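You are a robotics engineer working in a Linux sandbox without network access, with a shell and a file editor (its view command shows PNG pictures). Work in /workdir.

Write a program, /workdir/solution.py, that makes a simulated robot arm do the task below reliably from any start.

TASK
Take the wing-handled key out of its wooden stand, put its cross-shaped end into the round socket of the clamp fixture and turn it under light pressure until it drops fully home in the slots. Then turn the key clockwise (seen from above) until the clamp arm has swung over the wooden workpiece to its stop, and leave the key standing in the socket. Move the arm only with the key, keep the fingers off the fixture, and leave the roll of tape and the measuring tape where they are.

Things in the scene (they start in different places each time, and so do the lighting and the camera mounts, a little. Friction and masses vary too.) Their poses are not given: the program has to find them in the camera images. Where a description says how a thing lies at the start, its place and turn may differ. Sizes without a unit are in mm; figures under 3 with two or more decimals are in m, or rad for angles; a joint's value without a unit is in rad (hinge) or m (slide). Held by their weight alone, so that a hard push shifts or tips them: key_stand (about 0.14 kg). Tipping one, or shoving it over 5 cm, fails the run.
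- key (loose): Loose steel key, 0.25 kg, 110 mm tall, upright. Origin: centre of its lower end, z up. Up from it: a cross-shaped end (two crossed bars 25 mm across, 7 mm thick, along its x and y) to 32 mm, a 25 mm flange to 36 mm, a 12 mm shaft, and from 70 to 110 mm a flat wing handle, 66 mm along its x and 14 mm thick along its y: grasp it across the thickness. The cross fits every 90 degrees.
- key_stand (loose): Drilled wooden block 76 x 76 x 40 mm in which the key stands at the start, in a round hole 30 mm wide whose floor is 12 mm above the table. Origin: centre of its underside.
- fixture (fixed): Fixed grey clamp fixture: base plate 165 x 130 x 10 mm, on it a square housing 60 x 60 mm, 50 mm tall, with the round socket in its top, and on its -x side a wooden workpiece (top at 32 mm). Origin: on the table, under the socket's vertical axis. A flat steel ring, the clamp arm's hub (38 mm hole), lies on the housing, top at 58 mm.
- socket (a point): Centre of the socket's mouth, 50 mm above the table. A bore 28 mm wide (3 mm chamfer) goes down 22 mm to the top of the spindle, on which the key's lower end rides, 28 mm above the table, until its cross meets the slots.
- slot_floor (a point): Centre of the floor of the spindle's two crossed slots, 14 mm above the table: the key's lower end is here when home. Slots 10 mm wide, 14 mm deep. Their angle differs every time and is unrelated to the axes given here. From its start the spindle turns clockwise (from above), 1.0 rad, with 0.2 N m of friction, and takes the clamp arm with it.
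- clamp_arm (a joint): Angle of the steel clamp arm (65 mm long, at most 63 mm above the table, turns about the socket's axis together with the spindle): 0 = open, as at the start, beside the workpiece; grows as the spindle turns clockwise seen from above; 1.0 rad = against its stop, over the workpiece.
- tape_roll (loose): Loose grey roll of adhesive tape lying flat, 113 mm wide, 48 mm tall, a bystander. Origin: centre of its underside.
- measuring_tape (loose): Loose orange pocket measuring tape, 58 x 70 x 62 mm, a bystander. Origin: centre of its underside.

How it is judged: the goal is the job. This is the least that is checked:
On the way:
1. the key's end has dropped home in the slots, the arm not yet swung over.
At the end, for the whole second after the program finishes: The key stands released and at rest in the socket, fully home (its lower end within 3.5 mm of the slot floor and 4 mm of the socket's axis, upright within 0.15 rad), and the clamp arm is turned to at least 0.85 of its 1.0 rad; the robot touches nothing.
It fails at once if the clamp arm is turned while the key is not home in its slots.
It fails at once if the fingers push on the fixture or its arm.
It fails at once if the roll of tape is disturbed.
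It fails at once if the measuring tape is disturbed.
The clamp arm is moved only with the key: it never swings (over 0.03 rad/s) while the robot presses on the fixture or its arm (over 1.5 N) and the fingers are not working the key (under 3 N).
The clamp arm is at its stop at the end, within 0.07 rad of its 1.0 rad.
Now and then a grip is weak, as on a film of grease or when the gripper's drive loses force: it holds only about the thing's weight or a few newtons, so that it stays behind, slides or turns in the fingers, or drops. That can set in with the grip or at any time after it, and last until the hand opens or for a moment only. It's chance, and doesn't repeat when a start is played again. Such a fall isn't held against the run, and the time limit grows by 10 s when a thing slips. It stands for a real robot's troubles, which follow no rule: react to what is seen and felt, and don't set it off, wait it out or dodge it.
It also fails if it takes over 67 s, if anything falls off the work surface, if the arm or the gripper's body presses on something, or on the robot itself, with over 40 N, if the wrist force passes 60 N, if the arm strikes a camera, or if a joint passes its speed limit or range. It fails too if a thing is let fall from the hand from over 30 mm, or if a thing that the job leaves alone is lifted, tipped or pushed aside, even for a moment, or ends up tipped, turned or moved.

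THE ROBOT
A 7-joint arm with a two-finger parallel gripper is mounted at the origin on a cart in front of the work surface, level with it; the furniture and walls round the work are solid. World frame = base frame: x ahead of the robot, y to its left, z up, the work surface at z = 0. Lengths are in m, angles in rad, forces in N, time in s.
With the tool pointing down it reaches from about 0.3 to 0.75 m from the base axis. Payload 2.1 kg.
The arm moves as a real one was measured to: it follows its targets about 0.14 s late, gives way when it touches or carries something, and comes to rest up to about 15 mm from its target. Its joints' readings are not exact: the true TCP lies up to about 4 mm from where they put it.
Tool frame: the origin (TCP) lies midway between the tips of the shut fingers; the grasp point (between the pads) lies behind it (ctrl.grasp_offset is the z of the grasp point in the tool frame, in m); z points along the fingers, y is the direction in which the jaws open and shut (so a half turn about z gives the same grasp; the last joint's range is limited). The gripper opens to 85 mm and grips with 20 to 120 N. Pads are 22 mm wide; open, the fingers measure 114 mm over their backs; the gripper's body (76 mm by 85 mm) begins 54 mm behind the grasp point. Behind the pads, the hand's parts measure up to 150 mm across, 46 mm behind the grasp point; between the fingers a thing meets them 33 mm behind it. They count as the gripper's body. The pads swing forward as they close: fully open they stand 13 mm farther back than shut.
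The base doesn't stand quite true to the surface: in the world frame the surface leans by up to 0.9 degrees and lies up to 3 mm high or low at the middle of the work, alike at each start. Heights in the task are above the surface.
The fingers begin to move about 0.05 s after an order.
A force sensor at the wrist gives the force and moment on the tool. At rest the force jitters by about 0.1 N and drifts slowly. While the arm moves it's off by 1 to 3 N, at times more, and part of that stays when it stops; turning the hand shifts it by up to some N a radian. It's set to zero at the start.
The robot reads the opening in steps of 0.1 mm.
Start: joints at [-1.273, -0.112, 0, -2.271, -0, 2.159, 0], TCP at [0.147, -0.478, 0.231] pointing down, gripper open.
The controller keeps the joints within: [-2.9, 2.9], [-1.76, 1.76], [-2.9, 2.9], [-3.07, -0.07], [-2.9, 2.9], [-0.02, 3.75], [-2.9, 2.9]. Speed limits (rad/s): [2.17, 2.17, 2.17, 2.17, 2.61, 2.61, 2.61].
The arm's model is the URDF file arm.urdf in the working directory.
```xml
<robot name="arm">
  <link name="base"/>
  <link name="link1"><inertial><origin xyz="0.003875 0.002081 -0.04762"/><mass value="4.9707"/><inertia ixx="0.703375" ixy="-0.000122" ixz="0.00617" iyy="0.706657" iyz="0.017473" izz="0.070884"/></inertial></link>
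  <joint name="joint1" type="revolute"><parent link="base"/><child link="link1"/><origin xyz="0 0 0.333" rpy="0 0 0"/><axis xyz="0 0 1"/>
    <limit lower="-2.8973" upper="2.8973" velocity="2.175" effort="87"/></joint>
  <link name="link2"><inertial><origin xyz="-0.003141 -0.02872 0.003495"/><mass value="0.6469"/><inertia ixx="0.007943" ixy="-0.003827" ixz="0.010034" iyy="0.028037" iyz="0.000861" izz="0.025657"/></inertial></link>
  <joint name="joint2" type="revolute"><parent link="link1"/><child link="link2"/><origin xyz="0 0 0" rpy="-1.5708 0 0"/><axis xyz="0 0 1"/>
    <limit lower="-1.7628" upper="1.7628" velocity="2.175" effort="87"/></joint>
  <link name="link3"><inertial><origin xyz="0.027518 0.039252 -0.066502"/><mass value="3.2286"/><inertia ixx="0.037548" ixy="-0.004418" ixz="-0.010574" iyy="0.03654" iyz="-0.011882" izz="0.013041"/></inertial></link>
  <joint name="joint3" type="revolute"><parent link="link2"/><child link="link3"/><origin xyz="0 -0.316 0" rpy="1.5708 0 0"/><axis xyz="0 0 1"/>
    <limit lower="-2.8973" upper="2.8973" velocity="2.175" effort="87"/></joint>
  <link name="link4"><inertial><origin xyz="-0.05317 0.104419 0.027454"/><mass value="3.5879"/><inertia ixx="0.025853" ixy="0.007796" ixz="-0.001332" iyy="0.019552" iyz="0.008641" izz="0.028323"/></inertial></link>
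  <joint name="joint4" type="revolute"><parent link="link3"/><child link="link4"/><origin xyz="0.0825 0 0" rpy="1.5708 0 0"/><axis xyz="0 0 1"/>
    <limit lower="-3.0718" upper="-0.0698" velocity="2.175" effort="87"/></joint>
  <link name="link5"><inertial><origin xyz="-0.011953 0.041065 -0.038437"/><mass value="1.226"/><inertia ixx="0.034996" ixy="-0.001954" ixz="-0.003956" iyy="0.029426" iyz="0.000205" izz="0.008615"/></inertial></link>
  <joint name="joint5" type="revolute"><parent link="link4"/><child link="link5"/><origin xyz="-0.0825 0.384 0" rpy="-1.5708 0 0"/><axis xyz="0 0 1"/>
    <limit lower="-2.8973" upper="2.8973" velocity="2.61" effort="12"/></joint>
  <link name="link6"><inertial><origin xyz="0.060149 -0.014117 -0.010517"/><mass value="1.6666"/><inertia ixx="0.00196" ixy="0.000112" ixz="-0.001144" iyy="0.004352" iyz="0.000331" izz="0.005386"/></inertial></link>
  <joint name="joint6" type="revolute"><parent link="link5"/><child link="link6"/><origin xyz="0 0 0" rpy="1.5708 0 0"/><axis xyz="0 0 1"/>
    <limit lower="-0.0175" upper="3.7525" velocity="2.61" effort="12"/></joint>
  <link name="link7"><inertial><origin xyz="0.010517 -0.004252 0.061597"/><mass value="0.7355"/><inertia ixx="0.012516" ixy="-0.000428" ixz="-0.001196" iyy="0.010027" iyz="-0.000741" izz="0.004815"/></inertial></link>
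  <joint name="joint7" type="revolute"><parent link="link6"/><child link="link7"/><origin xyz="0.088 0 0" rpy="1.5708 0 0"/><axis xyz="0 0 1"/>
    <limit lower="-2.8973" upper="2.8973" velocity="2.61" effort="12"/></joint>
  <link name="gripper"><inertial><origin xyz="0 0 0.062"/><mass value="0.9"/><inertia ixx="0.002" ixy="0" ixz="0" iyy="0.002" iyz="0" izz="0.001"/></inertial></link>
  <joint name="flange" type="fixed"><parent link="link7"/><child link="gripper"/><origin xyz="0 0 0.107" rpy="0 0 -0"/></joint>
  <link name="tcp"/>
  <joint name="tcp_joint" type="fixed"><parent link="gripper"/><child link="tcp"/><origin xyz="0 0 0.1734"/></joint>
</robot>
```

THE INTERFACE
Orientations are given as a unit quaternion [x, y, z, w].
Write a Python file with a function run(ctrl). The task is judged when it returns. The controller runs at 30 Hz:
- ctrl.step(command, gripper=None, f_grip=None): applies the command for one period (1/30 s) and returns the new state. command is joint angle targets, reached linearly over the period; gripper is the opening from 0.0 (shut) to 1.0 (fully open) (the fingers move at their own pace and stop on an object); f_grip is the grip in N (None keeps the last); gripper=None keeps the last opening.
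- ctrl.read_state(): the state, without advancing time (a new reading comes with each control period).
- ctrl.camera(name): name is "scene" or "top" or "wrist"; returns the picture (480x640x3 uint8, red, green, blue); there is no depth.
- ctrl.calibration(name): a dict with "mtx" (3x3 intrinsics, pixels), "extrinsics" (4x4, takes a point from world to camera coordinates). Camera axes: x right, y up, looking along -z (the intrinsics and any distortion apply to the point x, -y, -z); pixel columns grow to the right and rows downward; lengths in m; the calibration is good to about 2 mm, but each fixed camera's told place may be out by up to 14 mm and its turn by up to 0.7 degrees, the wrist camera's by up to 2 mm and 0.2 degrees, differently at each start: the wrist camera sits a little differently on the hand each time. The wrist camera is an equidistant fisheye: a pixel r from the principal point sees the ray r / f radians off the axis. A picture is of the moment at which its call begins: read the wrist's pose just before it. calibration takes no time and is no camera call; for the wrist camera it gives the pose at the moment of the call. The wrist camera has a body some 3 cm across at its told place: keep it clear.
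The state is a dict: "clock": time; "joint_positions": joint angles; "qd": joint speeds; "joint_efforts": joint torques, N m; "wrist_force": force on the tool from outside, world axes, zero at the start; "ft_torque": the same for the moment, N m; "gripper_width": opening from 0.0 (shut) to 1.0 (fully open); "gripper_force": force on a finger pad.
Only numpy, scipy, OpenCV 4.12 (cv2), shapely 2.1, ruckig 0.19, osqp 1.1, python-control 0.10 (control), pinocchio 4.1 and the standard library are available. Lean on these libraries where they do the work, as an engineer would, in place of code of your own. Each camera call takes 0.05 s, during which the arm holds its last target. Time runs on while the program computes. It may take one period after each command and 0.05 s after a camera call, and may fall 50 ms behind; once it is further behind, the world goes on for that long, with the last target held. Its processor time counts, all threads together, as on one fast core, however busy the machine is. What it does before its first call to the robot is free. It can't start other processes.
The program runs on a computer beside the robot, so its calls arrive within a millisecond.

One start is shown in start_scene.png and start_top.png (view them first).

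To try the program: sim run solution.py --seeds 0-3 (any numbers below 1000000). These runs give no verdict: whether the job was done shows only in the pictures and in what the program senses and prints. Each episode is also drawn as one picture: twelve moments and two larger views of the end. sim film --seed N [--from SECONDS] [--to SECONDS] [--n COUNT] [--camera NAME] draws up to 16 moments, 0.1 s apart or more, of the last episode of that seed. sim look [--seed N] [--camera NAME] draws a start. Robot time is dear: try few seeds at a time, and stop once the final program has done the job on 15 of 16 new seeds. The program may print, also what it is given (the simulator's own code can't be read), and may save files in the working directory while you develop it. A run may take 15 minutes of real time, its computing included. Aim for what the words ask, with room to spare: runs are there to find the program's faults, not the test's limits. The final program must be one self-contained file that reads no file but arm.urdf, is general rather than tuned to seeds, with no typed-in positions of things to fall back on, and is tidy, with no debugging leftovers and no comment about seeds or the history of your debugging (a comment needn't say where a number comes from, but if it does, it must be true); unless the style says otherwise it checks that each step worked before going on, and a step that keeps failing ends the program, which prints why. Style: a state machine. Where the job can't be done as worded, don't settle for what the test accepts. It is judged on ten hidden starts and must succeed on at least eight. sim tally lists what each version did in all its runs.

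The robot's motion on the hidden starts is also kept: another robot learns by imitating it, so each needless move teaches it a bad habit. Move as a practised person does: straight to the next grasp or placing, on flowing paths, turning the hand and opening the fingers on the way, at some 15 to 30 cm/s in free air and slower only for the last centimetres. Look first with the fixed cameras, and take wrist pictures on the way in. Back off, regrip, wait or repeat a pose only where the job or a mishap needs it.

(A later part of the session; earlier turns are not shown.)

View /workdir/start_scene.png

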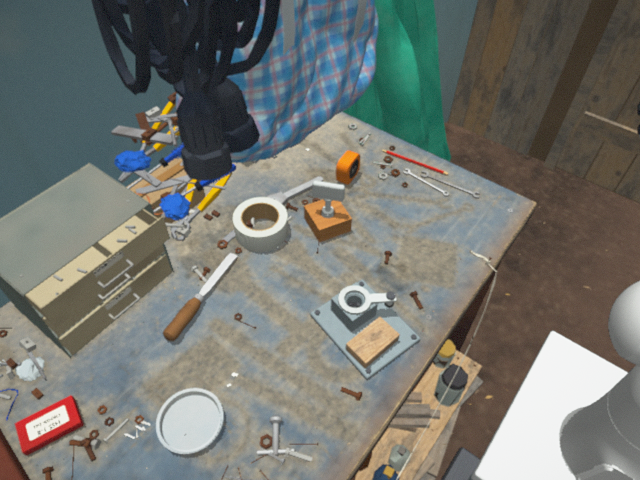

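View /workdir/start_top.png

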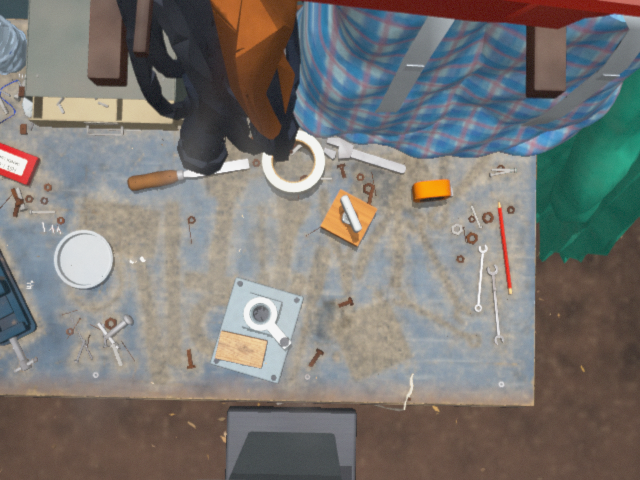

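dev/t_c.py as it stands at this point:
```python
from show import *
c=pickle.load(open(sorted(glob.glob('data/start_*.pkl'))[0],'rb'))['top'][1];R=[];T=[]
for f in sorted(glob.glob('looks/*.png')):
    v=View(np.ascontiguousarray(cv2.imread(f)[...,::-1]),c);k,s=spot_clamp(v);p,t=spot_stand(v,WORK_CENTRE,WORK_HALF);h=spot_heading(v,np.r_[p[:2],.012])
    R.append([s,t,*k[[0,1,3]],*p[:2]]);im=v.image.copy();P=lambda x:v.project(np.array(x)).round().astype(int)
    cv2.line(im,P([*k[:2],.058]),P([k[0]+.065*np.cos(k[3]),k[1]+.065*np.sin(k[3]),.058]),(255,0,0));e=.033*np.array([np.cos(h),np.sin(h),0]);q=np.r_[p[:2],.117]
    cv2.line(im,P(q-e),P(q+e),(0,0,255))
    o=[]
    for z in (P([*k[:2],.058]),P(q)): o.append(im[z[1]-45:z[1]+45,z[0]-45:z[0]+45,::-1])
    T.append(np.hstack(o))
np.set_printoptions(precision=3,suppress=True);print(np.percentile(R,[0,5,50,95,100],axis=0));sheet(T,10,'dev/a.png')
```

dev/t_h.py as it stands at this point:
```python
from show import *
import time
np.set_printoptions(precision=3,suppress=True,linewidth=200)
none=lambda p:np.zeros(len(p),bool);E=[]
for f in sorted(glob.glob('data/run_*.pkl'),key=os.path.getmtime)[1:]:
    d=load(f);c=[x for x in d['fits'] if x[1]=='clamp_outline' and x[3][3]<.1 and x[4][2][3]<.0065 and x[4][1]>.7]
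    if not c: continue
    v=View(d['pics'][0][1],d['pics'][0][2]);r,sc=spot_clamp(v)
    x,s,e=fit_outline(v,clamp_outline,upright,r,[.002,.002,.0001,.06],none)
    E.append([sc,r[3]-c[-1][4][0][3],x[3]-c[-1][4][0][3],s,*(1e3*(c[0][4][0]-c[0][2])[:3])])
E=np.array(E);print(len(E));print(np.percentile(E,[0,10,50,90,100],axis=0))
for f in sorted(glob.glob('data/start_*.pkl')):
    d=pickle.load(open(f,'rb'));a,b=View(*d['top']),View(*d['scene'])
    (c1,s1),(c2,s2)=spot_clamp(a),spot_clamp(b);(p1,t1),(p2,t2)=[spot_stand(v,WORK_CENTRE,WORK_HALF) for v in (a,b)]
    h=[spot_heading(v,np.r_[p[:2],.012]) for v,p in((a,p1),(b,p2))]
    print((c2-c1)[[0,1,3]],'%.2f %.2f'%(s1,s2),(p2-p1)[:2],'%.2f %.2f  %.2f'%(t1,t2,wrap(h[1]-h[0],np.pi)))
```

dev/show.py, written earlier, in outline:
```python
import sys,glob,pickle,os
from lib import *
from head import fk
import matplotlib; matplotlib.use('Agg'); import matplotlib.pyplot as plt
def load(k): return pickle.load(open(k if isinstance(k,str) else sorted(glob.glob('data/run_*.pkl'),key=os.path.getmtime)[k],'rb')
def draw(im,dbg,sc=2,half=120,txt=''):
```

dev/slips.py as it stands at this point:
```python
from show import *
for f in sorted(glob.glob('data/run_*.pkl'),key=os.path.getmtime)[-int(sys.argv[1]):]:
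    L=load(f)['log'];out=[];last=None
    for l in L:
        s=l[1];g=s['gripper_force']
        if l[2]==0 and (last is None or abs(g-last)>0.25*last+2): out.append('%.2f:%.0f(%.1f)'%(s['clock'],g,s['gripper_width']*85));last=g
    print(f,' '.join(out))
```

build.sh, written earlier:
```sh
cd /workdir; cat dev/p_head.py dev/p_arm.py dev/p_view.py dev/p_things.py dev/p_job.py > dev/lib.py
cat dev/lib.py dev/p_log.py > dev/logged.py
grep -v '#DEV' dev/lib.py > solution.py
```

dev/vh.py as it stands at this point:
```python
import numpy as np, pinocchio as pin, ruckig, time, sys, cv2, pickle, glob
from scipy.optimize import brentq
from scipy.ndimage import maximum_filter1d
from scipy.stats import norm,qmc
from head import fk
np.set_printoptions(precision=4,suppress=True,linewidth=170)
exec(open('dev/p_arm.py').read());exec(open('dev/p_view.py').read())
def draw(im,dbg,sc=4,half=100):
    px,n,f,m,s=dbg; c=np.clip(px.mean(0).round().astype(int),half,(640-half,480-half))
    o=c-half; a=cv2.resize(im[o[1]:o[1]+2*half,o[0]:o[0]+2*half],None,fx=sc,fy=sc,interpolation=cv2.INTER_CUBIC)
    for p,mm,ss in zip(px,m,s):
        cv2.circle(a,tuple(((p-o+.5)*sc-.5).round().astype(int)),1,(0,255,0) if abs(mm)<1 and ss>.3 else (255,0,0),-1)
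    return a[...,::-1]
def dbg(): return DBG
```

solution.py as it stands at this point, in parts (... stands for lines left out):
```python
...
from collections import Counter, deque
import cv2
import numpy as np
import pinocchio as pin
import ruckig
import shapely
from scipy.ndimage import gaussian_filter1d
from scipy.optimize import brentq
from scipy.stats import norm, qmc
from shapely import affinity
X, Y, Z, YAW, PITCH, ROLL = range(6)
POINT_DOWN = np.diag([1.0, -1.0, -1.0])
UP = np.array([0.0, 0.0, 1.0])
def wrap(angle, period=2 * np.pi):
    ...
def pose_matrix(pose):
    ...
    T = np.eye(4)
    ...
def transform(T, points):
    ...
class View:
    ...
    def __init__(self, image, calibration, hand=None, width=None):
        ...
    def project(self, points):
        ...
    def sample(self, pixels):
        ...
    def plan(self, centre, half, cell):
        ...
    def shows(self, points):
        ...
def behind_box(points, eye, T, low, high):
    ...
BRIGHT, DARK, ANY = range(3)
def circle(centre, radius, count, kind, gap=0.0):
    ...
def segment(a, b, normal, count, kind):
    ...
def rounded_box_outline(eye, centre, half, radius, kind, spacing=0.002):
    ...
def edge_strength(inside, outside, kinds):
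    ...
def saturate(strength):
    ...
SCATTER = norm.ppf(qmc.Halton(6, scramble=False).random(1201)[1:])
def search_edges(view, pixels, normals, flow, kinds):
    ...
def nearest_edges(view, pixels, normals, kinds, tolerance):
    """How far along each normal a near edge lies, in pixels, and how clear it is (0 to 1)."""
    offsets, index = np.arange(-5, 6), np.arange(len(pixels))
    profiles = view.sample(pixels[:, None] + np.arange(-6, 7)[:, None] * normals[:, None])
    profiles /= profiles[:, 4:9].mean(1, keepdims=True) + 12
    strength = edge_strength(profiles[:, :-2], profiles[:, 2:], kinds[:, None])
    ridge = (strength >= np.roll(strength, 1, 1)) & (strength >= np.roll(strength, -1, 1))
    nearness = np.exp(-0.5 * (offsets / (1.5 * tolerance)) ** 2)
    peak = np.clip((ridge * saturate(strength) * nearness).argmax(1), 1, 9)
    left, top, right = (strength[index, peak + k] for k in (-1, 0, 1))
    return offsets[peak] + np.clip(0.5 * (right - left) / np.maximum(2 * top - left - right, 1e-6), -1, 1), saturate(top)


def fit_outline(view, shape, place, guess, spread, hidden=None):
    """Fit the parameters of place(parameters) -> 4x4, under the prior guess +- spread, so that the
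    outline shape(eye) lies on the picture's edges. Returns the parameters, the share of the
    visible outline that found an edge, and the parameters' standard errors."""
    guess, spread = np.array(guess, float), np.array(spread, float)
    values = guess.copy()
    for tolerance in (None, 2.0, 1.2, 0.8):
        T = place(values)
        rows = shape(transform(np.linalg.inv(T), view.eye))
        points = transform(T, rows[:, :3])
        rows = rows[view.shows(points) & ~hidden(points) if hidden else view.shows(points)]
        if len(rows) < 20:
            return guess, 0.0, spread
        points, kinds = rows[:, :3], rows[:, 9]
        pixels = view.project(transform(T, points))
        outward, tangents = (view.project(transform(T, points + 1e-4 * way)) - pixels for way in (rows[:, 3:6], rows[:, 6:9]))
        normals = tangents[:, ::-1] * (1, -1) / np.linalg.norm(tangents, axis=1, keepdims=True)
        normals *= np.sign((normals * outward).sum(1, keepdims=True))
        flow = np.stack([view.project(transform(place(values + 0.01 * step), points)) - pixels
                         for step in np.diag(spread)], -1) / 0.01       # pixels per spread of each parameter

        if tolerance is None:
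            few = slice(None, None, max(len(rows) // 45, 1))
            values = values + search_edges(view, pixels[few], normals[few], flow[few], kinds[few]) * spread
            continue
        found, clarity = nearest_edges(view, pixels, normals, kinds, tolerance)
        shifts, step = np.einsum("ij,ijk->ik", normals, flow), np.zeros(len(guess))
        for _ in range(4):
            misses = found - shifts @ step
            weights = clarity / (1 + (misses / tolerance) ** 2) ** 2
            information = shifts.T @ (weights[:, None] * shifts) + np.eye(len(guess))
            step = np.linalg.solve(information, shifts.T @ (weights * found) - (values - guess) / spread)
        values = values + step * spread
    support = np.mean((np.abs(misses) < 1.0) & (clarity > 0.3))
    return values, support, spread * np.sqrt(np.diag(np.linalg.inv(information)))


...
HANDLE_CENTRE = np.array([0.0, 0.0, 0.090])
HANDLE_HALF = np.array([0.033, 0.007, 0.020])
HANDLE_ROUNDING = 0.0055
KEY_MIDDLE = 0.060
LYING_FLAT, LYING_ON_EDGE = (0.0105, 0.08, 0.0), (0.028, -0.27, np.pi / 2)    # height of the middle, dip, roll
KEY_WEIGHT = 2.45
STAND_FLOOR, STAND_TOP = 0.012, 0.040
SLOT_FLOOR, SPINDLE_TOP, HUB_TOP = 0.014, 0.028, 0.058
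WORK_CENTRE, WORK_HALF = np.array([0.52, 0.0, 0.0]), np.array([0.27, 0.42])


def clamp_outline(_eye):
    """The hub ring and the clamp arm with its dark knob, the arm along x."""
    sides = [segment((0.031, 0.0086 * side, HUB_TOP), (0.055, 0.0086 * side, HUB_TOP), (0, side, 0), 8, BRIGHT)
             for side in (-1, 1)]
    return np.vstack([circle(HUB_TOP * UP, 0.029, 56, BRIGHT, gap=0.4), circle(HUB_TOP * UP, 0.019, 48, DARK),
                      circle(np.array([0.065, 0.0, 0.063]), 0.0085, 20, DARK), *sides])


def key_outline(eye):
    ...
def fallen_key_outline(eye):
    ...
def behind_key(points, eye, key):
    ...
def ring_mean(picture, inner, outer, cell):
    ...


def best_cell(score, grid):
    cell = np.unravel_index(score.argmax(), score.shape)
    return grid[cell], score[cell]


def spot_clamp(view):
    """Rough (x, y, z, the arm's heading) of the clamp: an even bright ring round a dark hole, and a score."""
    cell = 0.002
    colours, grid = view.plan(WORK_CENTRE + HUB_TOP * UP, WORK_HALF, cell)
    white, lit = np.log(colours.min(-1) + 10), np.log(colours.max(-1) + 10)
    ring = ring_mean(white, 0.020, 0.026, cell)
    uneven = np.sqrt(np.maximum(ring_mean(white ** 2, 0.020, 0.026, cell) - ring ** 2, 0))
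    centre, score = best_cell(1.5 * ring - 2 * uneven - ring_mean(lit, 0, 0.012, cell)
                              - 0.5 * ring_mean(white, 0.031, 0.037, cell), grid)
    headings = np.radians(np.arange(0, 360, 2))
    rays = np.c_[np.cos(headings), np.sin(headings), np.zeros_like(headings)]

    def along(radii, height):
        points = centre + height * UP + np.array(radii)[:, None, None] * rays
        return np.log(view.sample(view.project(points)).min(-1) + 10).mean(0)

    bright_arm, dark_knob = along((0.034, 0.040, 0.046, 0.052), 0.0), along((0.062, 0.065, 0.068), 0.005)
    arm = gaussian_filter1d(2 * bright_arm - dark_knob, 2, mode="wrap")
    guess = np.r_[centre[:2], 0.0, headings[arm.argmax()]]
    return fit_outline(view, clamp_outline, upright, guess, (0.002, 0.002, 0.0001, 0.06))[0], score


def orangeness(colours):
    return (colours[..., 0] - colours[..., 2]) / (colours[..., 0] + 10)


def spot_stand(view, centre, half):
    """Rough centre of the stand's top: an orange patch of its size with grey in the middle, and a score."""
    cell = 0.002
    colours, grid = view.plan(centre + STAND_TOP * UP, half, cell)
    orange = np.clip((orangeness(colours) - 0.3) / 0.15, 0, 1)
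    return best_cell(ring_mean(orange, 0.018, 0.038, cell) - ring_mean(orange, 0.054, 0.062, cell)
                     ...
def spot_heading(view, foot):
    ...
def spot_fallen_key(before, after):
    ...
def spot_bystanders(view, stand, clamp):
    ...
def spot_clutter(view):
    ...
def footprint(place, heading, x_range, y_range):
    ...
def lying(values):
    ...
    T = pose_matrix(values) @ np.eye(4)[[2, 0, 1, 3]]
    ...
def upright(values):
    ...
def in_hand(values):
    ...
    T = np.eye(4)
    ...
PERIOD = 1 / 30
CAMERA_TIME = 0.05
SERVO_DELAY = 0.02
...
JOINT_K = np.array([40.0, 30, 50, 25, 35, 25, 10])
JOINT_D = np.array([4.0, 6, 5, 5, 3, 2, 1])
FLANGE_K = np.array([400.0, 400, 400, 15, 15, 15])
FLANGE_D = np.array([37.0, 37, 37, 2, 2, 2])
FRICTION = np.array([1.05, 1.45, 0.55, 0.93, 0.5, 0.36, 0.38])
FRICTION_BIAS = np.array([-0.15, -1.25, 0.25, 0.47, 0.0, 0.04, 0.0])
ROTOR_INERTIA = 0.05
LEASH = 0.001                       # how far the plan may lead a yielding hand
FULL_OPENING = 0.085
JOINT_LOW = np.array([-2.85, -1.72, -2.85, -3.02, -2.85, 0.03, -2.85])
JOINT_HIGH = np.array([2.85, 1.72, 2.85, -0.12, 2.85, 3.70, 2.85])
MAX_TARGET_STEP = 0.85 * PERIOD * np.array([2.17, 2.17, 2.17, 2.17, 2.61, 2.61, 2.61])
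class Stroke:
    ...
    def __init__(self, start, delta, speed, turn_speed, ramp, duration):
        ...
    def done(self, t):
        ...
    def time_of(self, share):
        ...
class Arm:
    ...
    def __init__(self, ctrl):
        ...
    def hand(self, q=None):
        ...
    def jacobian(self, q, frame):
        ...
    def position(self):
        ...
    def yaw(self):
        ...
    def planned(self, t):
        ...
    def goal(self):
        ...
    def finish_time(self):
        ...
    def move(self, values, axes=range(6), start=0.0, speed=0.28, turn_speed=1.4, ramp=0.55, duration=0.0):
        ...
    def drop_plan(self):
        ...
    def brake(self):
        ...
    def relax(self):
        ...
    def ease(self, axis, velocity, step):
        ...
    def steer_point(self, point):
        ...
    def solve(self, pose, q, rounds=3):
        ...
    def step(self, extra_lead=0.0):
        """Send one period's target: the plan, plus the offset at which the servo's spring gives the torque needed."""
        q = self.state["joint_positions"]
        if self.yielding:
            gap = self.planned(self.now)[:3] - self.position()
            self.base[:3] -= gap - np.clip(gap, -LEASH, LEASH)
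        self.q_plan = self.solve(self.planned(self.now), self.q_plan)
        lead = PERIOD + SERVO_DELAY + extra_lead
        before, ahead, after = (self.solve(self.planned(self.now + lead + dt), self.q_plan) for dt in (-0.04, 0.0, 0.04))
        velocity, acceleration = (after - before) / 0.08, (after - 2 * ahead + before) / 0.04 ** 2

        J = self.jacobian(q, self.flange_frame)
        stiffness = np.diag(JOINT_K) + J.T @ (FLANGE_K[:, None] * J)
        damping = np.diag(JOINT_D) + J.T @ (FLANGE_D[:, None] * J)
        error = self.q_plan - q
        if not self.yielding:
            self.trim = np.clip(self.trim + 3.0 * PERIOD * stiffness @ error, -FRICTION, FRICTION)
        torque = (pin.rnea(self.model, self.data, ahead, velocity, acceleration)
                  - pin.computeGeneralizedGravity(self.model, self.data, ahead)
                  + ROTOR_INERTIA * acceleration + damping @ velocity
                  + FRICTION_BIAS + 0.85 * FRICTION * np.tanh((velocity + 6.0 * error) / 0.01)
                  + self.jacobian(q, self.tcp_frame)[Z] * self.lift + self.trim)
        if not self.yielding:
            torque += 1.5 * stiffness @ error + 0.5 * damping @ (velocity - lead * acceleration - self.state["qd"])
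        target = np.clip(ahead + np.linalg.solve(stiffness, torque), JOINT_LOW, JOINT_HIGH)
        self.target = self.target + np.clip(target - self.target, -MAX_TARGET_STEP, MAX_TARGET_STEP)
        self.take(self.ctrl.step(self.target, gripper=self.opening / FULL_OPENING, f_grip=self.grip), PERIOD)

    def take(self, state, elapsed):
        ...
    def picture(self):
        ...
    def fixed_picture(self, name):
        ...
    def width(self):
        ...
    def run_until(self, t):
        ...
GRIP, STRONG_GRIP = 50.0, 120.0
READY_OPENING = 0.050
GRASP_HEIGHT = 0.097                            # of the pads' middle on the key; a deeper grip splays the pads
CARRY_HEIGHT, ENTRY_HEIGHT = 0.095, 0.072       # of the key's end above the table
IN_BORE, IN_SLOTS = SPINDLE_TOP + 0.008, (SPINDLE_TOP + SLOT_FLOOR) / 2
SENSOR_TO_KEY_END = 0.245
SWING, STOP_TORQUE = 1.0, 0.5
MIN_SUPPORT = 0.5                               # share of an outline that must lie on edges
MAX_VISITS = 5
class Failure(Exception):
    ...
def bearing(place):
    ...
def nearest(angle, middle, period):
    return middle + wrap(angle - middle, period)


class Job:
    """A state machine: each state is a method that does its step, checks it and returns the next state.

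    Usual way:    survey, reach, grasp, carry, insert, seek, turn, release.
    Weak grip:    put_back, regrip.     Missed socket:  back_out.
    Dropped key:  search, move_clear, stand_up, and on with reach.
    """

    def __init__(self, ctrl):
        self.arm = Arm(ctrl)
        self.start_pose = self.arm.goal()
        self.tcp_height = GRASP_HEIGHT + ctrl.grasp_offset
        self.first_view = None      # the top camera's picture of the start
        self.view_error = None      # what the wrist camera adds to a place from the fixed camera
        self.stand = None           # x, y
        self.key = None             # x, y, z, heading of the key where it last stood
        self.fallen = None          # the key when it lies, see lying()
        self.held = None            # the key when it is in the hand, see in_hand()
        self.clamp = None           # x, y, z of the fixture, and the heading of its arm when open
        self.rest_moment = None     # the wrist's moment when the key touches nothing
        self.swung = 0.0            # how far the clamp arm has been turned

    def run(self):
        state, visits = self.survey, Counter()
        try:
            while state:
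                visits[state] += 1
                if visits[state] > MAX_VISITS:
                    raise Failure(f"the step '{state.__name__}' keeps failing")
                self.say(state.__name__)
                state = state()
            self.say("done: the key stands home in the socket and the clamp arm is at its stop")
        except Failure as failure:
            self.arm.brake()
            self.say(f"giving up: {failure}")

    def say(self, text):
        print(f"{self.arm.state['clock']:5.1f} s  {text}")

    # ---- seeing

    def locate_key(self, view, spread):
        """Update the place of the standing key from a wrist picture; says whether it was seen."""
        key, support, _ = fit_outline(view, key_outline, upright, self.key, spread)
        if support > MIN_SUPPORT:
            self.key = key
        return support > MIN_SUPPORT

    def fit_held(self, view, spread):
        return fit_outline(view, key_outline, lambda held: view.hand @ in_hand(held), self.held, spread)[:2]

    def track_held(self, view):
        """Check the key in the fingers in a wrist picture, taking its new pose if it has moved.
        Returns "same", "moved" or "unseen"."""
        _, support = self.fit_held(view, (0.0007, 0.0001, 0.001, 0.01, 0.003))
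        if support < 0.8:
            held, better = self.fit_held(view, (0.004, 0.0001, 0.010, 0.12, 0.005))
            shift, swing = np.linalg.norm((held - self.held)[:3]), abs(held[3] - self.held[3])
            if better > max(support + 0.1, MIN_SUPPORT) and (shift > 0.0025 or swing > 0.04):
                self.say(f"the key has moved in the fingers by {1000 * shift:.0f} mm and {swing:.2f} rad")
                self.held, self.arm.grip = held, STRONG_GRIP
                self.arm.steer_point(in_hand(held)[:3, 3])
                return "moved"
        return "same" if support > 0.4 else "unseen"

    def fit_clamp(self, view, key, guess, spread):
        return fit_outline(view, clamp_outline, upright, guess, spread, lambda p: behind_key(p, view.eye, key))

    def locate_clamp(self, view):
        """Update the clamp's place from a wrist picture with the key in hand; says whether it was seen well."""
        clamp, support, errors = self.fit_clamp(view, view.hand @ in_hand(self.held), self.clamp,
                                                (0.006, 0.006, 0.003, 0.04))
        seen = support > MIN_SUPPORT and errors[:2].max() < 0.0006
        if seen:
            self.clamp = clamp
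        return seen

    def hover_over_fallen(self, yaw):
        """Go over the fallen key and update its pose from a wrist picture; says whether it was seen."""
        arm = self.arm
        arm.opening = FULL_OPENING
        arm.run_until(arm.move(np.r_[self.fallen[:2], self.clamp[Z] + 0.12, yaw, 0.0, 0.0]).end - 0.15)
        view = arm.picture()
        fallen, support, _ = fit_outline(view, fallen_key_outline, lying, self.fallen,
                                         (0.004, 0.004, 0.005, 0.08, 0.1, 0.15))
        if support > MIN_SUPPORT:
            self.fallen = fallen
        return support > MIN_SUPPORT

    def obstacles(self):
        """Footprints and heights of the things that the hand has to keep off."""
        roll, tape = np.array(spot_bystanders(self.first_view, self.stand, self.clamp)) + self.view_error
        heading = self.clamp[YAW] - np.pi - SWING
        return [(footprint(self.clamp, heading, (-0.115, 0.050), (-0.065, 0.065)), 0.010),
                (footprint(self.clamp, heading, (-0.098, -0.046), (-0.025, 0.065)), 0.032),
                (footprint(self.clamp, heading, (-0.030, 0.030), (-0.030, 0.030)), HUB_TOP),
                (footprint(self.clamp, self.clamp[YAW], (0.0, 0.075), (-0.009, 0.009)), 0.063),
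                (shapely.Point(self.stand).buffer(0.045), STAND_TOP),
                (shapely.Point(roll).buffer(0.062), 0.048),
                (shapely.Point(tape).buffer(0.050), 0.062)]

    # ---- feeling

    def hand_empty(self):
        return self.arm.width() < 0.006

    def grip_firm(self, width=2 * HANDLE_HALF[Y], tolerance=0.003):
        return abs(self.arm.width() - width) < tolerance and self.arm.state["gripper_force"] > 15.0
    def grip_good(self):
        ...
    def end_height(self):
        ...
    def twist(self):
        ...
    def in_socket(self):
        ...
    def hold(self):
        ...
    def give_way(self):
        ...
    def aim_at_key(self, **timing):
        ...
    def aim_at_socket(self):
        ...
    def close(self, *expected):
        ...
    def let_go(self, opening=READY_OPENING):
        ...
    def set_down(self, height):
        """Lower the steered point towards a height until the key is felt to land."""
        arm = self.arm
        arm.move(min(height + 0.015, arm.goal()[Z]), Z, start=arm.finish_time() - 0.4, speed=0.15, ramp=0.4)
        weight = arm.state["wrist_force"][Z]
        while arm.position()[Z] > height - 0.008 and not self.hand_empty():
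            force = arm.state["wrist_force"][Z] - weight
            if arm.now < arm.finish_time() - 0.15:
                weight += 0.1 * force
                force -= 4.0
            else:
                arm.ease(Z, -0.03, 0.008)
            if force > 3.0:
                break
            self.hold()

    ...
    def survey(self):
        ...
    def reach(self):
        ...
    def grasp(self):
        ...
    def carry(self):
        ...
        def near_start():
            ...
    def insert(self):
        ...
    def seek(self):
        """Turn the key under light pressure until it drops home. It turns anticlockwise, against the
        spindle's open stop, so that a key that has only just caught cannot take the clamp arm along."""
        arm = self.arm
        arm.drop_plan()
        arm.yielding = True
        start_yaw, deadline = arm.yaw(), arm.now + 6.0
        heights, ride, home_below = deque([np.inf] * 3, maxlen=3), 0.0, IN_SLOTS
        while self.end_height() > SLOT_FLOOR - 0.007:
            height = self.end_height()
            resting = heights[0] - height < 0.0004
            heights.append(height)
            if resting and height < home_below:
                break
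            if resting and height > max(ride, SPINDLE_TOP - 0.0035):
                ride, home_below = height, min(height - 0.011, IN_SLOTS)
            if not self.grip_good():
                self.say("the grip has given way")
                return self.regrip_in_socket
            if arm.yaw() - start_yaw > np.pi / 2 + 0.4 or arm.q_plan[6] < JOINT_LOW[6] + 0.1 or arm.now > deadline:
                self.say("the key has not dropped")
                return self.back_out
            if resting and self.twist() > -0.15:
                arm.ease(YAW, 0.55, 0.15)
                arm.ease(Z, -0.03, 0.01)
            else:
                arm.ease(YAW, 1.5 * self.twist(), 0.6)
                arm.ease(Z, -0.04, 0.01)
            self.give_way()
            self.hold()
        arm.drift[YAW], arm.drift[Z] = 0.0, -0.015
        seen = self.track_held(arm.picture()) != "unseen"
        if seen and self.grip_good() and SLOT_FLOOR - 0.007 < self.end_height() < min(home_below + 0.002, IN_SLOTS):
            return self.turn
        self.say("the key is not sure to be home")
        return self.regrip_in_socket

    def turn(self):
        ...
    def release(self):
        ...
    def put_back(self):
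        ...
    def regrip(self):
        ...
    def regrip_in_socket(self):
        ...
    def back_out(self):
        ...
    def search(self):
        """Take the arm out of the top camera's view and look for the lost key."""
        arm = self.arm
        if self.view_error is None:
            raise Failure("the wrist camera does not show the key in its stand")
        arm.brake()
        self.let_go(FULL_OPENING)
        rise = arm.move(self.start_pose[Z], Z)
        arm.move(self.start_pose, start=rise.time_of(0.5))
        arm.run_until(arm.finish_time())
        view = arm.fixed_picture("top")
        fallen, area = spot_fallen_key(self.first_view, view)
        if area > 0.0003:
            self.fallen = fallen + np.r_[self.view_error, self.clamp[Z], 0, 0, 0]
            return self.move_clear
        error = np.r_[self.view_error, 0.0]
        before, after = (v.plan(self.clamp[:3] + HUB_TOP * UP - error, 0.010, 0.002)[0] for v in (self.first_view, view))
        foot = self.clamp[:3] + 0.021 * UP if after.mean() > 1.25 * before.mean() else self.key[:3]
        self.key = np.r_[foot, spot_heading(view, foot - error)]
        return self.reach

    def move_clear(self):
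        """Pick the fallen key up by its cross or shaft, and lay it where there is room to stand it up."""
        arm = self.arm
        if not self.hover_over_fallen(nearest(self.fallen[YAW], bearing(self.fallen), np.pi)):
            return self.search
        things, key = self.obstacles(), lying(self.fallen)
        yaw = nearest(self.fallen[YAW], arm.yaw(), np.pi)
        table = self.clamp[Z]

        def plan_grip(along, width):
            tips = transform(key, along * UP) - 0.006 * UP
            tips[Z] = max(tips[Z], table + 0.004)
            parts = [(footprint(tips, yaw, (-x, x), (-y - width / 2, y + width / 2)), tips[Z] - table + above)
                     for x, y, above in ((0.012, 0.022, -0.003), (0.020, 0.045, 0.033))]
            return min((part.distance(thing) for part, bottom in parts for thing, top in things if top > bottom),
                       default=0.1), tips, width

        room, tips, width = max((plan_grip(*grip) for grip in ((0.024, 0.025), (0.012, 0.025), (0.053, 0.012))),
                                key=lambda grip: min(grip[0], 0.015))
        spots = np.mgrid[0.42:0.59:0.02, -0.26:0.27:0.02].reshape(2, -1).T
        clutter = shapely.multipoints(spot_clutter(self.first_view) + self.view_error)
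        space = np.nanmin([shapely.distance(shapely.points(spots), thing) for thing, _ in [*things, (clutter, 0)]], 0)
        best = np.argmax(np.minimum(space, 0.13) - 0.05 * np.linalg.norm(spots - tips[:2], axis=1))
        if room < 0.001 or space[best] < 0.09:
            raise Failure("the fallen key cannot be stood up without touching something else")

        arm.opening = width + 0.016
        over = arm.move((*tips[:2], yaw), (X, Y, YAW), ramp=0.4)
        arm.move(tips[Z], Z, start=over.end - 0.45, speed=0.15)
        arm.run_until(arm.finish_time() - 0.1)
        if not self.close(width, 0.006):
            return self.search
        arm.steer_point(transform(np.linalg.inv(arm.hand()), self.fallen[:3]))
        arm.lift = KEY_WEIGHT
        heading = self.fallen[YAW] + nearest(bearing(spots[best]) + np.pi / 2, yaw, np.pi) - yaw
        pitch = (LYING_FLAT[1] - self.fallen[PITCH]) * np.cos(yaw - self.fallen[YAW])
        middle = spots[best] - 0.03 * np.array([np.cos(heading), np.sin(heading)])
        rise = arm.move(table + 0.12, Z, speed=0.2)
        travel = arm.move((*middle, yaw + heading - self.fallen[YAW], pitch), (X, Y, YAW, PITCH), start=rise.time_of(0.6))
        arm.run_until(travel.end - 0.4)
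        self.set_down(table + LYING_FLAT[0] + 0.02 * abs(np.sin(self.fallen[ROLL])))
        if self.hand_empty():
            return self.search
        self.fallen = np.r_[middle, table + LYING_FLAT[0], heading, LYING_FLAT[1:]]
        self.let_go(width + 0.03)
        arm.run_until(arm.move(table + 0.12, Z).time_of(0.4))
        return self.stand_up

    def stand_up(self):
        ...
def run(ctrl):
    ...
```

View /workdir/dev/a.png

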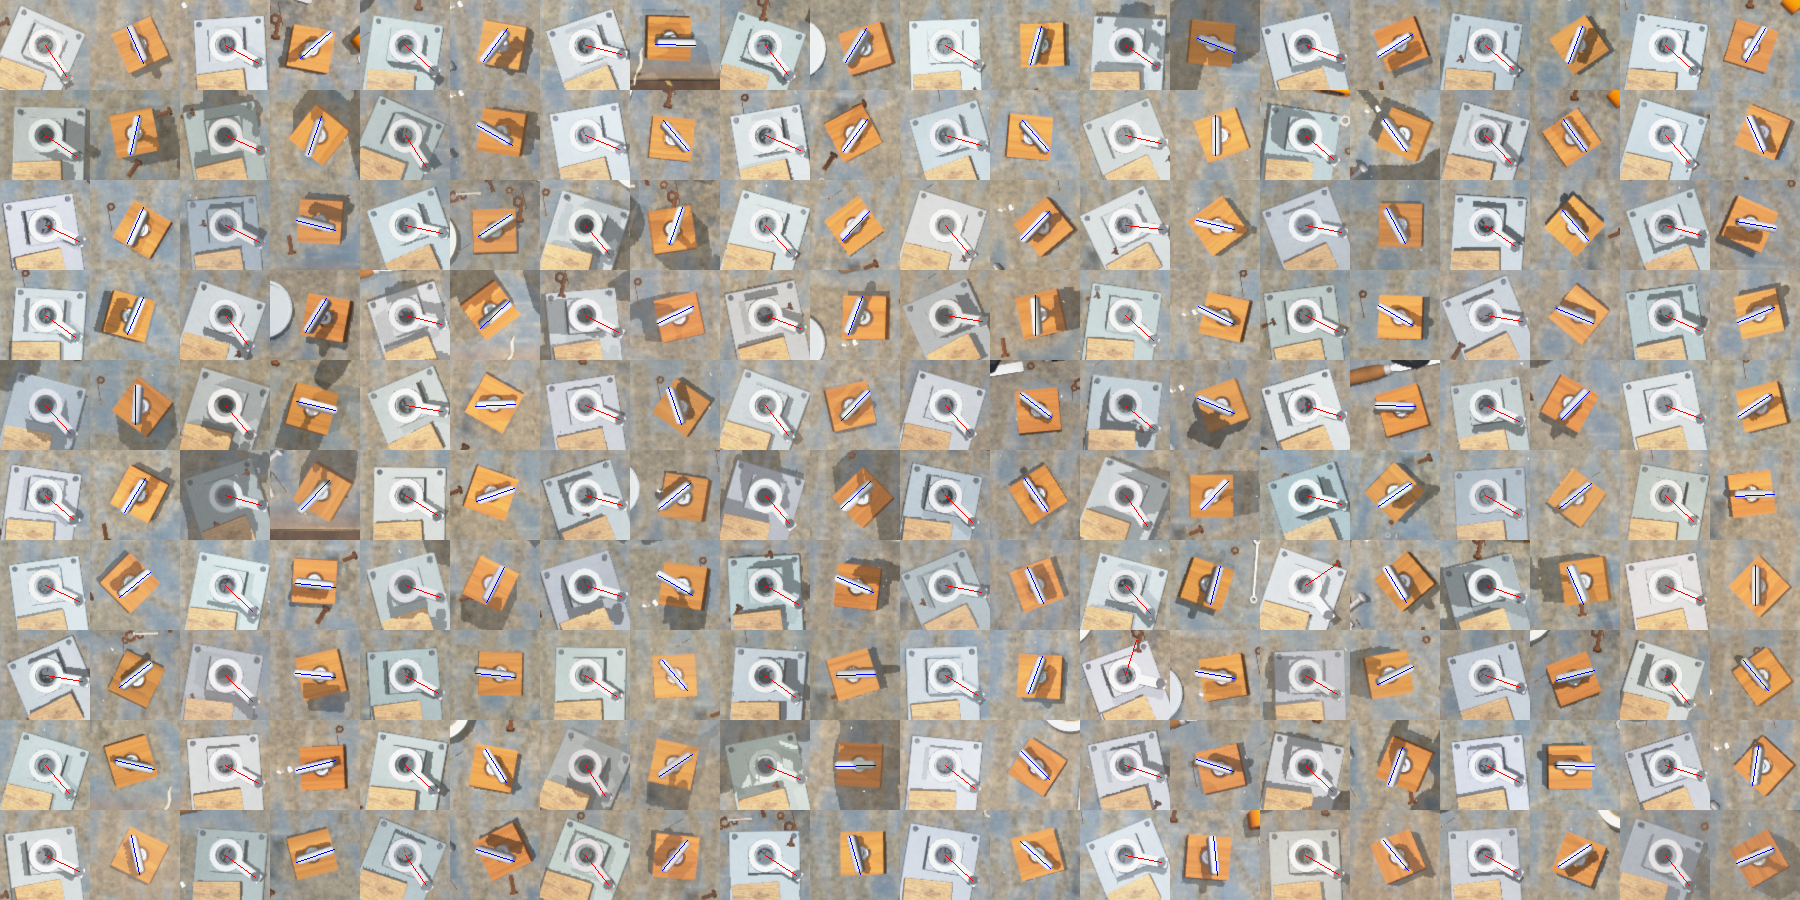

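```bash
cd /workdir; python3 - <<'E'
def rep(a,b,n=1):
    global s
    assert s.count(a)==n,(a,s.count(a))
    s=s.replace(a,b)
s=open('dev/p_things.py').read()
a=s.index('    rays = np.c_[np.cos(headings)');b=s.index('    guess = np.r_[centre[:2], 0.0')
s=s[:a]+'''
    def along(radii, height, turn=0.0):
        rays = np.c_[np.cos(headings + turn), np.sin(headings + turn), np.zeros_like(headings)]
        return view.sample(view.project(centre + (height - HUB_TOP) * UP + np.array(radii)[:, None, None] * rays))

    bright_arm = np.log(along((0.034, 0.040, 0.046, 0.052), HUB_TOP).min(-1) + 10).mean(0)
    dark_knob = np.log(along((0.062, 0.065, 0.068), ARM_TOP).max(-1) + 10).mean(0)
    workpiece = np.minimum(orangeness(along((0.060, 0.072, 0.084), WORKPIECE_TOP, -1.25)), 0.3).mean(0)
    arm = gaussian_filter1d(2 * bright_arm - dark_knob + 3 * workpiece, 2, mode="wrap")
'''+s[b:]
o='''def orangeness(colours):
    return (colours[..., 0] - colours[..., 2]) / (colours[..., 0] + 10)


'''
rep(o,'');rep("def spot_clamp",o+"def spot_clamp")
rep("SLOT_FLOOR, SPINDLE_TOP, HUB_TOP = 0.014, 0.028, 0.058","SLOT_FLOOR, SPINDLE_TOP, WORKPIECE_TOP, HUB_TOP, ARM_TOP = 0.014, 0.028, 0.032, 0.058, 0.063")
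rep("np.array([0.065, 0.0, 0.063])","np.array([0.065, 0.0, ARM_TOP])")
rep("WORK_CENTRE, WORK_HALF = np.array([0.52, 0.0, 0.0]), np.array([0.27, 0.42])","WORK_CENTRE, WORK_HALF = np.array([0.52, 0.0, 0.0]), np.array([0.27, 0.42])   # the part of the table that is searched")
rep('''"""Rough (x, y, z, the arm's heading) of the clamp: an even bright ring round a dark hole, and a score."""''','''"""Rough (x, y, z, the arm's heading) of the clamp, whose hub is a bright ring round a dark hole, and a score."""''')
open('dev/p_things.py','w').write(s)

s=open('dev/p_view.py').read()
rep('''        outward, tangents = (view.project(transform(T, points + 1e-4 * way)) - pixels for way in (rows[:, 3:6], rows[:, 6:9]))
''','''        outward, tangents = (view.project(transform(T, points + 1e-4 * way)) - pixels
                             for way in (rows[:, 3:6], rows[:, 6:9]))
''')
rep('''    return offsets[peak] + np.clip(0.5 * (right - left) / np.maximum(2 * top - left - right, 1e-6), -1, 1), saturate(top)
''','''    fraction = np.clip(0.5 * (right - left) / np.maximum(2 * top - left - right, 1e-6), -1, 1)
    return offsets[peak] + fraction, saturate(top)
''')
open('dev/p_view.py','w').write(s)
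s=open('dev/p_arm.py').read()
rep('''        before, ahead, after = (self.solve(self.planned(self.now + lead + dt), self.q_plan) for dt in (-0.04, 0.0, 0.04))
''','''        before, ahead, after = (self.solve(self.planned(self.now + lead + dt), self.q_plan) for dt in (-0.04, 0, 0.04))
''')
open('dev/p_arm.py','w').write(s)

s=open('dev/p_job.py').read()
rep("(-0.025, 0.065)), 0.032)","(-0.025, 0.065)), WORKPIECE_TOP)");rep("(-0.009, 0.009)), 0.063)","(-0.009, 0.009)), ARM_TOP)")
rep('''        before, after = (v.plan(self.clamp[:3] + HUB_TOP * UP - error, 0.010, 0.002)[0] for v in (self.first_view, view))
        foot = self.clamp[:3] + 0.021 * UP if after.mean() > 1.25 * before.mean() else self.key[:3]
''','''        bore = self.clamp[:3] + HUB_TOP * UP - error
        before, after = (v.plan(bore, 0.010, 0.002)[0].mean() for v in (self.first_view, view))
        foot = self.clamp[:3] + IN_SLOTS * UP if after > 1.25 * before else self.key[:3]
''')
a=s.index('        things, key = self.obstacles(), lying');b=s.index('        arm.opening = width + 0.016')
s=s[:a]+'''        things, yaw, table = self.obstacles(), nearest(self.fallen[YAW], arm.yaw(), np.pi), self.clamp[Z]
        tips, width = self.choose_grip(things)
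        spot = self.choose_spot(things)
'''+s[b:]
rep("bearing(spots[best])","bearing(spot)");rep("middle = spots[best] -","middle = spot -")
rep('''        travel = arm.move((*middle, yaw + heading - self.fallen[YAW], pitch), (X, Y, YAW, PITCH), start=rise.time_of(0.6))
''','''        travel = arm.move((*middle, yaw + turn, pitch), (X, Y, YAW, PITCH), start=rise.time_of(0.6))
''')
rep('''        heading = self.fallen[YAW] + nearest(bearing(spot) + np.pi / 2, yaw, np.pi) - yaw
''','''        turn = wrap(bearing(spot) + np.pi / 2 - yaw, np.pi)
        heading = self.fallen[YAW] + turn
''')
rep('''    # ---- feeling
''','''    def choose_grip(self, things):
        """Fingertip place and width of the grip on the fallen key's cross or shaft that has the most room."""
        options, table = [], self.clamp[Z]
        for along, width in ((0.024, 0.025), (0.012, 0.025), (0.053, 0.012)):
            tips = transform(lying(self.fallen), along * UP) - 0.006 * UP
            tips[Z] = max(tips[Z], table + 0.004)
            room = 0.015
            for x, y, above_tips in ((0.012, 0.022 + width / 2, -0.003), (0.020, 0.045 + width / 2, 0.033)):
                part = footprint(tips, self.fallen[YAW], (-x, x), (-y, y))
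                room = min([room] + [part.distance(thing) for thing, top in things
                                     if table + top > tips[Z] + above_tips])
            options.append((room, tips, width))
        room, tips, width = max(options, key=lambda option: option[0])
        if room < 0.001:
            raise Failure("the fallen key cannot be gripped without touching something else")
        return tips, width

    def choose_spot(self, things):
        """A bare spot in easy reach, near the fallen key."""
        spots = WORK_CENTRE[:2] + np.mgrid[-0.10:0.07:0.02, -0.26:0.27:0.02].reshape(2, -1).T
        clutter = shapely.multipoints(spot_clutter(self.first_view) + self.view_error)
        space = shapely.distance(shapely.points(spots), shapely.union_all([clutter, *(thing for thing, _ in things)]))
        best = np.argmax(np.minimum(space, 0.13) - 0.05 * np.linalg.norm(spots - self.fallen[:2], axis=1))
        if space[best] < 0.09:
            raise Failure("there is no room to stand the fallen key up")
        return spots[best]

    # ---- feeling
''')
rep('''        heights, ride, home_below = deque([np.inf] * 3, maxlen=3), 0.0, IN_SLOTS
''','''        heights = deque([np.inf] * 3, maxlen=3)
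        ride, home_below = 0.0, IN_SLOTS    # once the key has ridden on the spindle, its drop from there counts too
''')
rep('''"the key is not sure to be home"''','''"cannot confirm that the key is home"''')
rep('''            if arm.now < arm.finish_time() - 0.15:
                weight += 0.1 * force
                force -= 4.0
            else:
                arm.ease(Z, -0.03, 0.008)
            if force > 3.0:
                break
''','''            fast = arm.now < arm.finish_time() - 0.15
            if force > (7.0 if fast else 3.0):
                break
            if fast:
                weight += 0.1 * force
            else:
                arm.ease(Z, -0.03, 0.008)
''')
open('dev/p_job.py','w').write(s)
E
sh dev/build.sh; awk 'length>120' solution.py; cat >> dev/t_c.py <<'E'
R=np.array(R)
for name,k in (('clamp',2),('key',5)):
    for i in np.argsort(-R[:,k])[:6]: print(name,100+i,R[i,k:k+2])
print('lowscore',100+np.argsort(R[:,0])[:4],'near',100+np.argsort(R[:,5])[:3])
E
python3 dev/t_c.py; python3 dev/t_h.py | head -12
```

```text
[[ 0.366  0.686  0.427 -0.225  3.724  0.376 -0.244]
 [ 0.469  0.758  0.449 -0.196  3.789  0.428 -0.199]
 [ 0.737  0.833  0.528 -0.065  4.178  0.542  0.08 ]
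 [ 1.016  0.876  0.626  0.183  4.534  0.634  0.224]
 [ 1.215  0.891  0.651  0.218  4.586  0.684  0.26 ]]
clamp 132 [0.651 0.167]
clamp 194 [ 0.636 -0.098]
clamp 166 [0.636 0.09 ]
clamp 104 [ 0.634 -0.143]
clamp 176 [ 0.631 -0.116]
clamp 133 [ 0.626 -0.166]
key 145 [0.684 0.07 ]
key 122 [ 0.666 -0.066]
key 123 [ 0.654 -0.124]
key 170 [ 0.652 -0.016]
key 101 [ 0.636 -0.18 ]
key 186 [0.634 0.156]
lowscore [151 105 113 185] near [103 151 132]
26
[[ 0.588 -0.022 -0.021  0.521 -5.689 -7.378 -3.578]
 [ 0.596 -0.016 -0.016  0.782 -3.657 -3.823 -2.871]
 [ 0.676 -0.008 -0.009  0.857 -0.405  0.75  -0.372]
 [ 1.087  0.008  0.006  0.936  2.338  2.86   1.316]
 [ 1.147  0.035  0.03   0.95   6.054  4.187  3.086]]
[-0.016 -0.006 -0.019] 0.59 0.44 [-0.022 -0.004] 0.74 0.82  0.00
[ 0.013 -0.012  0.002] 0.65 0.77 [ 0.014 -0.006] 0.82 0.71  0.00
[ 0.004  0.014 -0.021] 0.59 0.75 [0.002 0.014] 0.85 0.64  0.00
[-0.021  0.018 -0.009] 0.88 0.47 [-0.02   0.018] 0.87 0.80  0.00
[ 0.008 -0.004  0.008] 0.69 0.94 [ 0.014 -0.006] 0.88 0.60  0.00
[ 0.005 -0.007 -0.009] 0.66 0.64 [ 0.01  -0.006] 0.77 0.67  0.07
```

```bash
cd /workdir; sim run dev/logged.py --seeds 132,145,151,103,185,166 > dev/out.txt; grep -v -e '^       held' -e '^          ' -e printed -e drawn -e '^       grasp' -e '^        \[' -e survey -e ' reach' dev/out.txt | cut -c1-130; cat > dev/err.py <<'E'
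from show import *
for f in sorted(glob.glob('data/run_*.pkl'),key=os.path.getmtime)[-int(sys.argv[1]):]:
    L=load(f)['log'];H=[fk(l[1]['joint_positions']) for l in L]
    e=np.array([np.linalg.norm(transform(h,l[4])-l[3][:3]) for h,l in zip(H,L)]);tilt=np.degrees(np.arccos(-np.array([h[2,2] for h in H])))
    dt=np.diff([l[1]['clock'] for l in L])
    print(f,'err %.1f at %.1f tilt %.2f maxdt %.3f'%(e.max()*1e3,L[e.argmax()][1]['clock'],tilt.max(),dt.max()))
E
python3 dev/err.py 6; python3 dev/slips.py 6
```

```text
seed 132: ran (13.02 s, 0.11 s of it while the program computed)
  peaks (forces smoothed over 0.04 s; joint_speed as a share of its limit): {'wrist_N': 8.67, 'joint_speed': 0.38}
       key [ 0.4077 -0.182   0.0116 -0.8494] 0.5873015873015873 [0.0003 0.0001 0.0019 0.01  ] [-0.0003 -0.004  -0.0004 -0.0117]
       key [ 0.4063 -0.1829  0.0136 -0.8511] 0.9302325581395349 [0.0001 0.0002 0.0008 0.004 ] [-0.0014 -0.0009  0.002  -0.0017]
      2.2 s  grasp
      3.1 s  carry
       clamp [0.6213 0.1434 0.0012 4.4893] 0.8648648648648649 [0.0002 0.0002 0.001  0.0054] [-0.0025  0.0008 -0.0004 -0.0077]
      5.3 s  insert
       clamp [0.6207 0.1423 0.0004 4.4914] 0.8666666666666667 [0.0002 0.0002 0.0009 0.0057] [-0.0006 -0.0011 -0.0009  0.002 ]
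      6.2 s  seek
       seek 0.027548716559992827 1.0345505065387244 0.013520924397412938
      8.9 s  turn
       turn 1.0201596518776959 1.1311937118069684
     10.6 s  release
       key [ 0.6213  0.1418  0.0145 -0.6346] 0.6793893129770993 [0.0002 0.0003 0.0013 0.0052] [-0.0003  0.0008  0.0005  0.0458]
     11.7 s  clamp arm at 1.01 rad, key's end 14 mm above the table
     11.7 s  done: the key stands home in the socket and the clamp arm is at its stop
    /workdir/data/run_217385786.pkl
seed 145: ran (12.07 s, 0.09 s of it while the program computed)
  peaks (forces smoothed over 0.04 s; joint_speed as a share of its limit): {'wrist_N': 8.13, 'joint_speed': 0.46}
       key [0.6496 0.0504 0.0147 0.9655] 0.8992805755395683 [0.0003 0.0003 0.0009 0.0047] [-0.0004  0.0024  0.0027 -0.0119]
       key [0.6494 0.0501 0.0153 0.9664] 0.9318181818181818 [0.0002 0.0002 0.0007 0.0037] [-0.0002 -0.0003  0.0006  0.0009]
      3.4 s  grasp
      4.3 s  carry
       clamp [ 0.516  -0.0772  0.0031  3.8825] 0.9099099099099099 [0.0002 0.0002 0.0011 0.0046] [-0.0004 -0.0035 -0.0001  0.0046]
      5.8 s  insert
       clamp [ 0.516  -0.0772  0.0034  3.884 ] 0.9381443298969072 [0.0002 0.0002 0.0009 0.0046] [ 0.     -0.      0.0003  0.0015]
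      6.6 s  seek
       seek 0.028231095131027305 0.1883089728018631 0.01437187446607679
      7.8 s  turn
       turn 1.088444593421448 1.14384872882242
      9.7 s  release
       key [ 0.5162 -0.0793  0.0176 -0.7582] 0.8320610687022901 [0.0002 0.0002 0.0008 0.0047] [-0.0006  0.0006 -0.0002  0.0477]
     10.8 s  clamp arm at 1.00 rad, key's end 14 mm above the table
     10.8 s  done: the key stands home in the socket and the clamp arm is at its stop
    /workdir/data/run_217369396.pkl
seed 151: ran (13.06 s, 0.12 s of it while the program computed)
  peaks (forces smoothed over 0.04 s; joint_speed as a share of its limit): {'wrist_N': 10.88, 'joint_speed': 0.45}
       key [ 0.3688  0.2026  0.0148 -0.7638] 0.9099099099099099 [0.0003 0.0001 0.0018 0.0051] [ 0.0008 -0.0014  0.0028  0.0041]
       key [ 0.3696  0.2019  0.0118 -0.7688] 0.6842105263157895 [0.0002 0.0003 0.0014 0.0045] [ 0.0008 -0.0008 -0.003  -0.005 ]
      3.4 s  grasp
      4.3 s  carry
       clamp [ 0.4437 -0.0753  0.001   4.4554] 0.9393939393939394 [0.0003 0.0003 0.0014 0.0076] [ 0.0013  0.0015  0.0013 -0.0047]
      6.1 s  insert
       clamp [ 0.4437 -0.0753  0.0029  4.4518] 0.9367088607594937 [0.0002 0.0002 0.0013 0.0063] [ 0.      0.      0.0019 -0.0036]
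      6.9 s  seek
       seek 0.027637746170387396 0.6018199763576275 0.013628279947604398
      8.8 s  turn
       turn 1.0600325801930446 1.1390760971418041
     10.6 s  release
       key [ 0.4431 -0.0758  0.0164 -1.2718] 0.6412213740458015 [0.0001 0.0003 0.0008 0.0055] [ 0.0001  0.0008 -0.0002  0.0421]
     11.8 s  clamp arm at 1.00 rad, key's end 14 mm above the table
     11.8 s  done: the key stands home in the socket and the clamp arm is at its stop
    /workdir/data/run_217372012.pkl
seed 103: ran (12.84 s, 0.09 s of it while the program computed)
  peaks (forces smoothed over 0.04 s; joint_speed as a share of its limit): {'wrist_N': 9.29, 'joint_speed': 0.38}
       key [ 0.3779 -0.2758  0.0146 -1.5803] 0.9655172413793104 [0.0001 0.0003 0.001  0.005 ] [-0.0021 -0.0018  0.0026  0.0254]
       key [ 0.3777 -0.2763  0.0148 -1.58  ] 0.9343065693430657 [0.0001 0.0003 0.0009 0.0043] [-0.0002 -0.0005  0.0002  0.0003]
      1.9 s  grasp
      2.8 s  carry
       clamp [0.5051 0.0621 0.0005 4.4669] 0.8962264150943396 [0.0002 0.0002 0.0009 0.0056] [ 0.0008  0.0043 -0.0023 -0.0145]
      5.0 s  insert
       clamp [ 0.5052  0.0617 -0.0006  4.4686] 0.8823529411764706 [0.0002 0.0002 0.001  0.0055] [ 0.0001 -0.0003 -0.0011  0.0017]
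      5.9 s  seek
       seek 0.02851550824021777 1.0044164222708523 0.01457307701050793
      8.5 s  turn
       turn 1.0945796367605178 1.127796165319933
     10.4 s  release
       key [ 0.5051  0.0614  0.0152 -0.7644] 0.816793893129771 [0.0002 0.0003 0.0008 0.005 ] [-0.0002  0.001   0.0013  0.0515]
     11.5 s  clamp arm at 1.00 rad, key's end 16 mm above the table
     11.5 s  done: the key stands home in the socket and the clamp arm is at its stop
    /workdir/data/run_217374703.pkl
seed 185: ran (13.35 s, 0.1 s of it while the program computed)
  peaks (forces smoothed over 0.04 s; joint_speed as a share of its limit): {'wrist_N': 8.88, 'joint_speed': 0.38}
       key [0.5873 0.0578 0.0123 0.7827] 0.8271604938271605 [0.0005 0.0004 0.0015 0.0087] [0.0013 0.0038 0.0003 0.0845]
       key [0.5877 0.0575 0.0124 0.7486] 0.9761904761904762 [0.0002 0.0001 0.0006 0.0035] [ 0.0004 -0.0003  0.0001 -0.0341]
      3.2 s  grasp
      4.1 s  carry
       clamp [ 0.5109 -0.0772  0.0004  4.0419] 0.7567567567567568 [0.0002 0.0002 0.0011 0.0051] [ 0.0008 -0.0013  0.      0.0141]
      5.5 s  insert
       clamp [ 0.5111 -0.0771  0.0002  4.0401] 0.90625 [0.0002 0.0002 0.0009 0.0048] [ 0.0002  0.0001 -0.0001 -0.0018]
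      6.3 s  seek
       seek 0.028822462116701062 1.0594352777105636 0.014809857764066629
      9.1 s  turn
       turn 1.070259600056121 1.1246270185048846
     10.9 s  release
       key [ 0.5114 -0.0769  0.0151  0.1253] 0.8091603053435115 [0.0003 0.0001 0.0007 0.0048] [-0.0002  0.0008  0.      0.0482]
     12.1 s  clamp arm at 1.00 rad, key's end 15 mm above the table
     12.1 s  done: the key stands home in the socket and the clamp arm is at its stop
    /workdir/data/run_217392989.pkl
seed 166: ran (11.6 s, 0.08 s of it while the program computed)
  peaks (forces smoothed over 0.04 s; joint_speed as a share of its limit): {'wrist_N': 6.8, 'joint_speed': 0.37}
       key [ 0.5071 -0.2569  0.0133 -0.2884] 0.9012345679012346 [0.0007 0.0002 0.0025 0.0111] [ 0.0031 -0.0009  0.0013 -0.0092]
       key [ 0.5068 -0.2569  0.0154 -0.2786] 0.9365079365079365 [0.0002 0.0001 0.0007 0.0043] [-0.0003  0.      0.0022  0.0098]
      2.2 s  grasp
      3.1 s  carry
       clamp [0.6099 0.0681 0.001  3.9043] 0.625 [0.0002 0.0002 0.001  0.0055] [-0.0042 -0.     -0.0024  0.0123]
      5.2 s  insert
       clamp [ 0.6101  0.068  -0.0004  3.9047] 0.6632653061224489 [0.0002 0.0002 0.0011 0.0055] [ 0.0002 -0.     -0.0014  0.0004]
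      6.1 s  seek
       seek 0.027755624647522237 0.23427792343749235 0.01317458497682225
      7.5 s  turn
       turn 1.0415023404027917 1.1243914823903434
      9.2 s  release
       key [ 0.61    0.0667  0.0143 -1.099 ] 0.7404580152671756 [0.0001 0.0004 0.001  0.0057] [-0.0016  0.0038  0.0019  0.0782]
     10.3 s  clamp arm at 1.01 rad, key's end 15 mm above the table
     10.3 s  done: the key stands home in the socket and the clamp arm is at its stop
    /workdir/data/run_217398597.pkl
6 run
data/run_217369396.pkl err 3.4 at 6.0 tilt 0.50 maxdt 0.083
data/run_217372012.pkl err 2.9 at 6.3 tilt 0.35 maxdt 0.083
data/run_217374703.pkl err 2.7 at 8.4 tilt 0.37 maxdt 0.083
data/run_217385786.pkl err 2.8 at 8.8 tilt 0.25 maxdt 0.083
data/run_217392989.pkl err 3.1 at 9.0 tilt 0.62 maxdt 0.083
data/run_217398597.pkl err 3.0 at 7.3 tilt 0.43 maxdt 0.083
data/run_217369396.pkl 3.88:0(50.0) 4.17:51(13.2)
data/run_217372012.pkl 3.88:0(50.0) 4.17:50(13.3)
data/run_217374703.pkl 2.44:0(50.0) 2.71:3(14.4) 2.74:50(13.3)
data/run_217385786.pkl 2.69:0(50.0) 2.96:3(14.4) 2.99:51(13.3)
data/run_217392989.pkl 3.72:0(50.0) 4.02:50(13.3)
data/run_217398597.pkl 2.77:0(50.0) 3.03:4(14.4) 3.07:49(13.3)
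```

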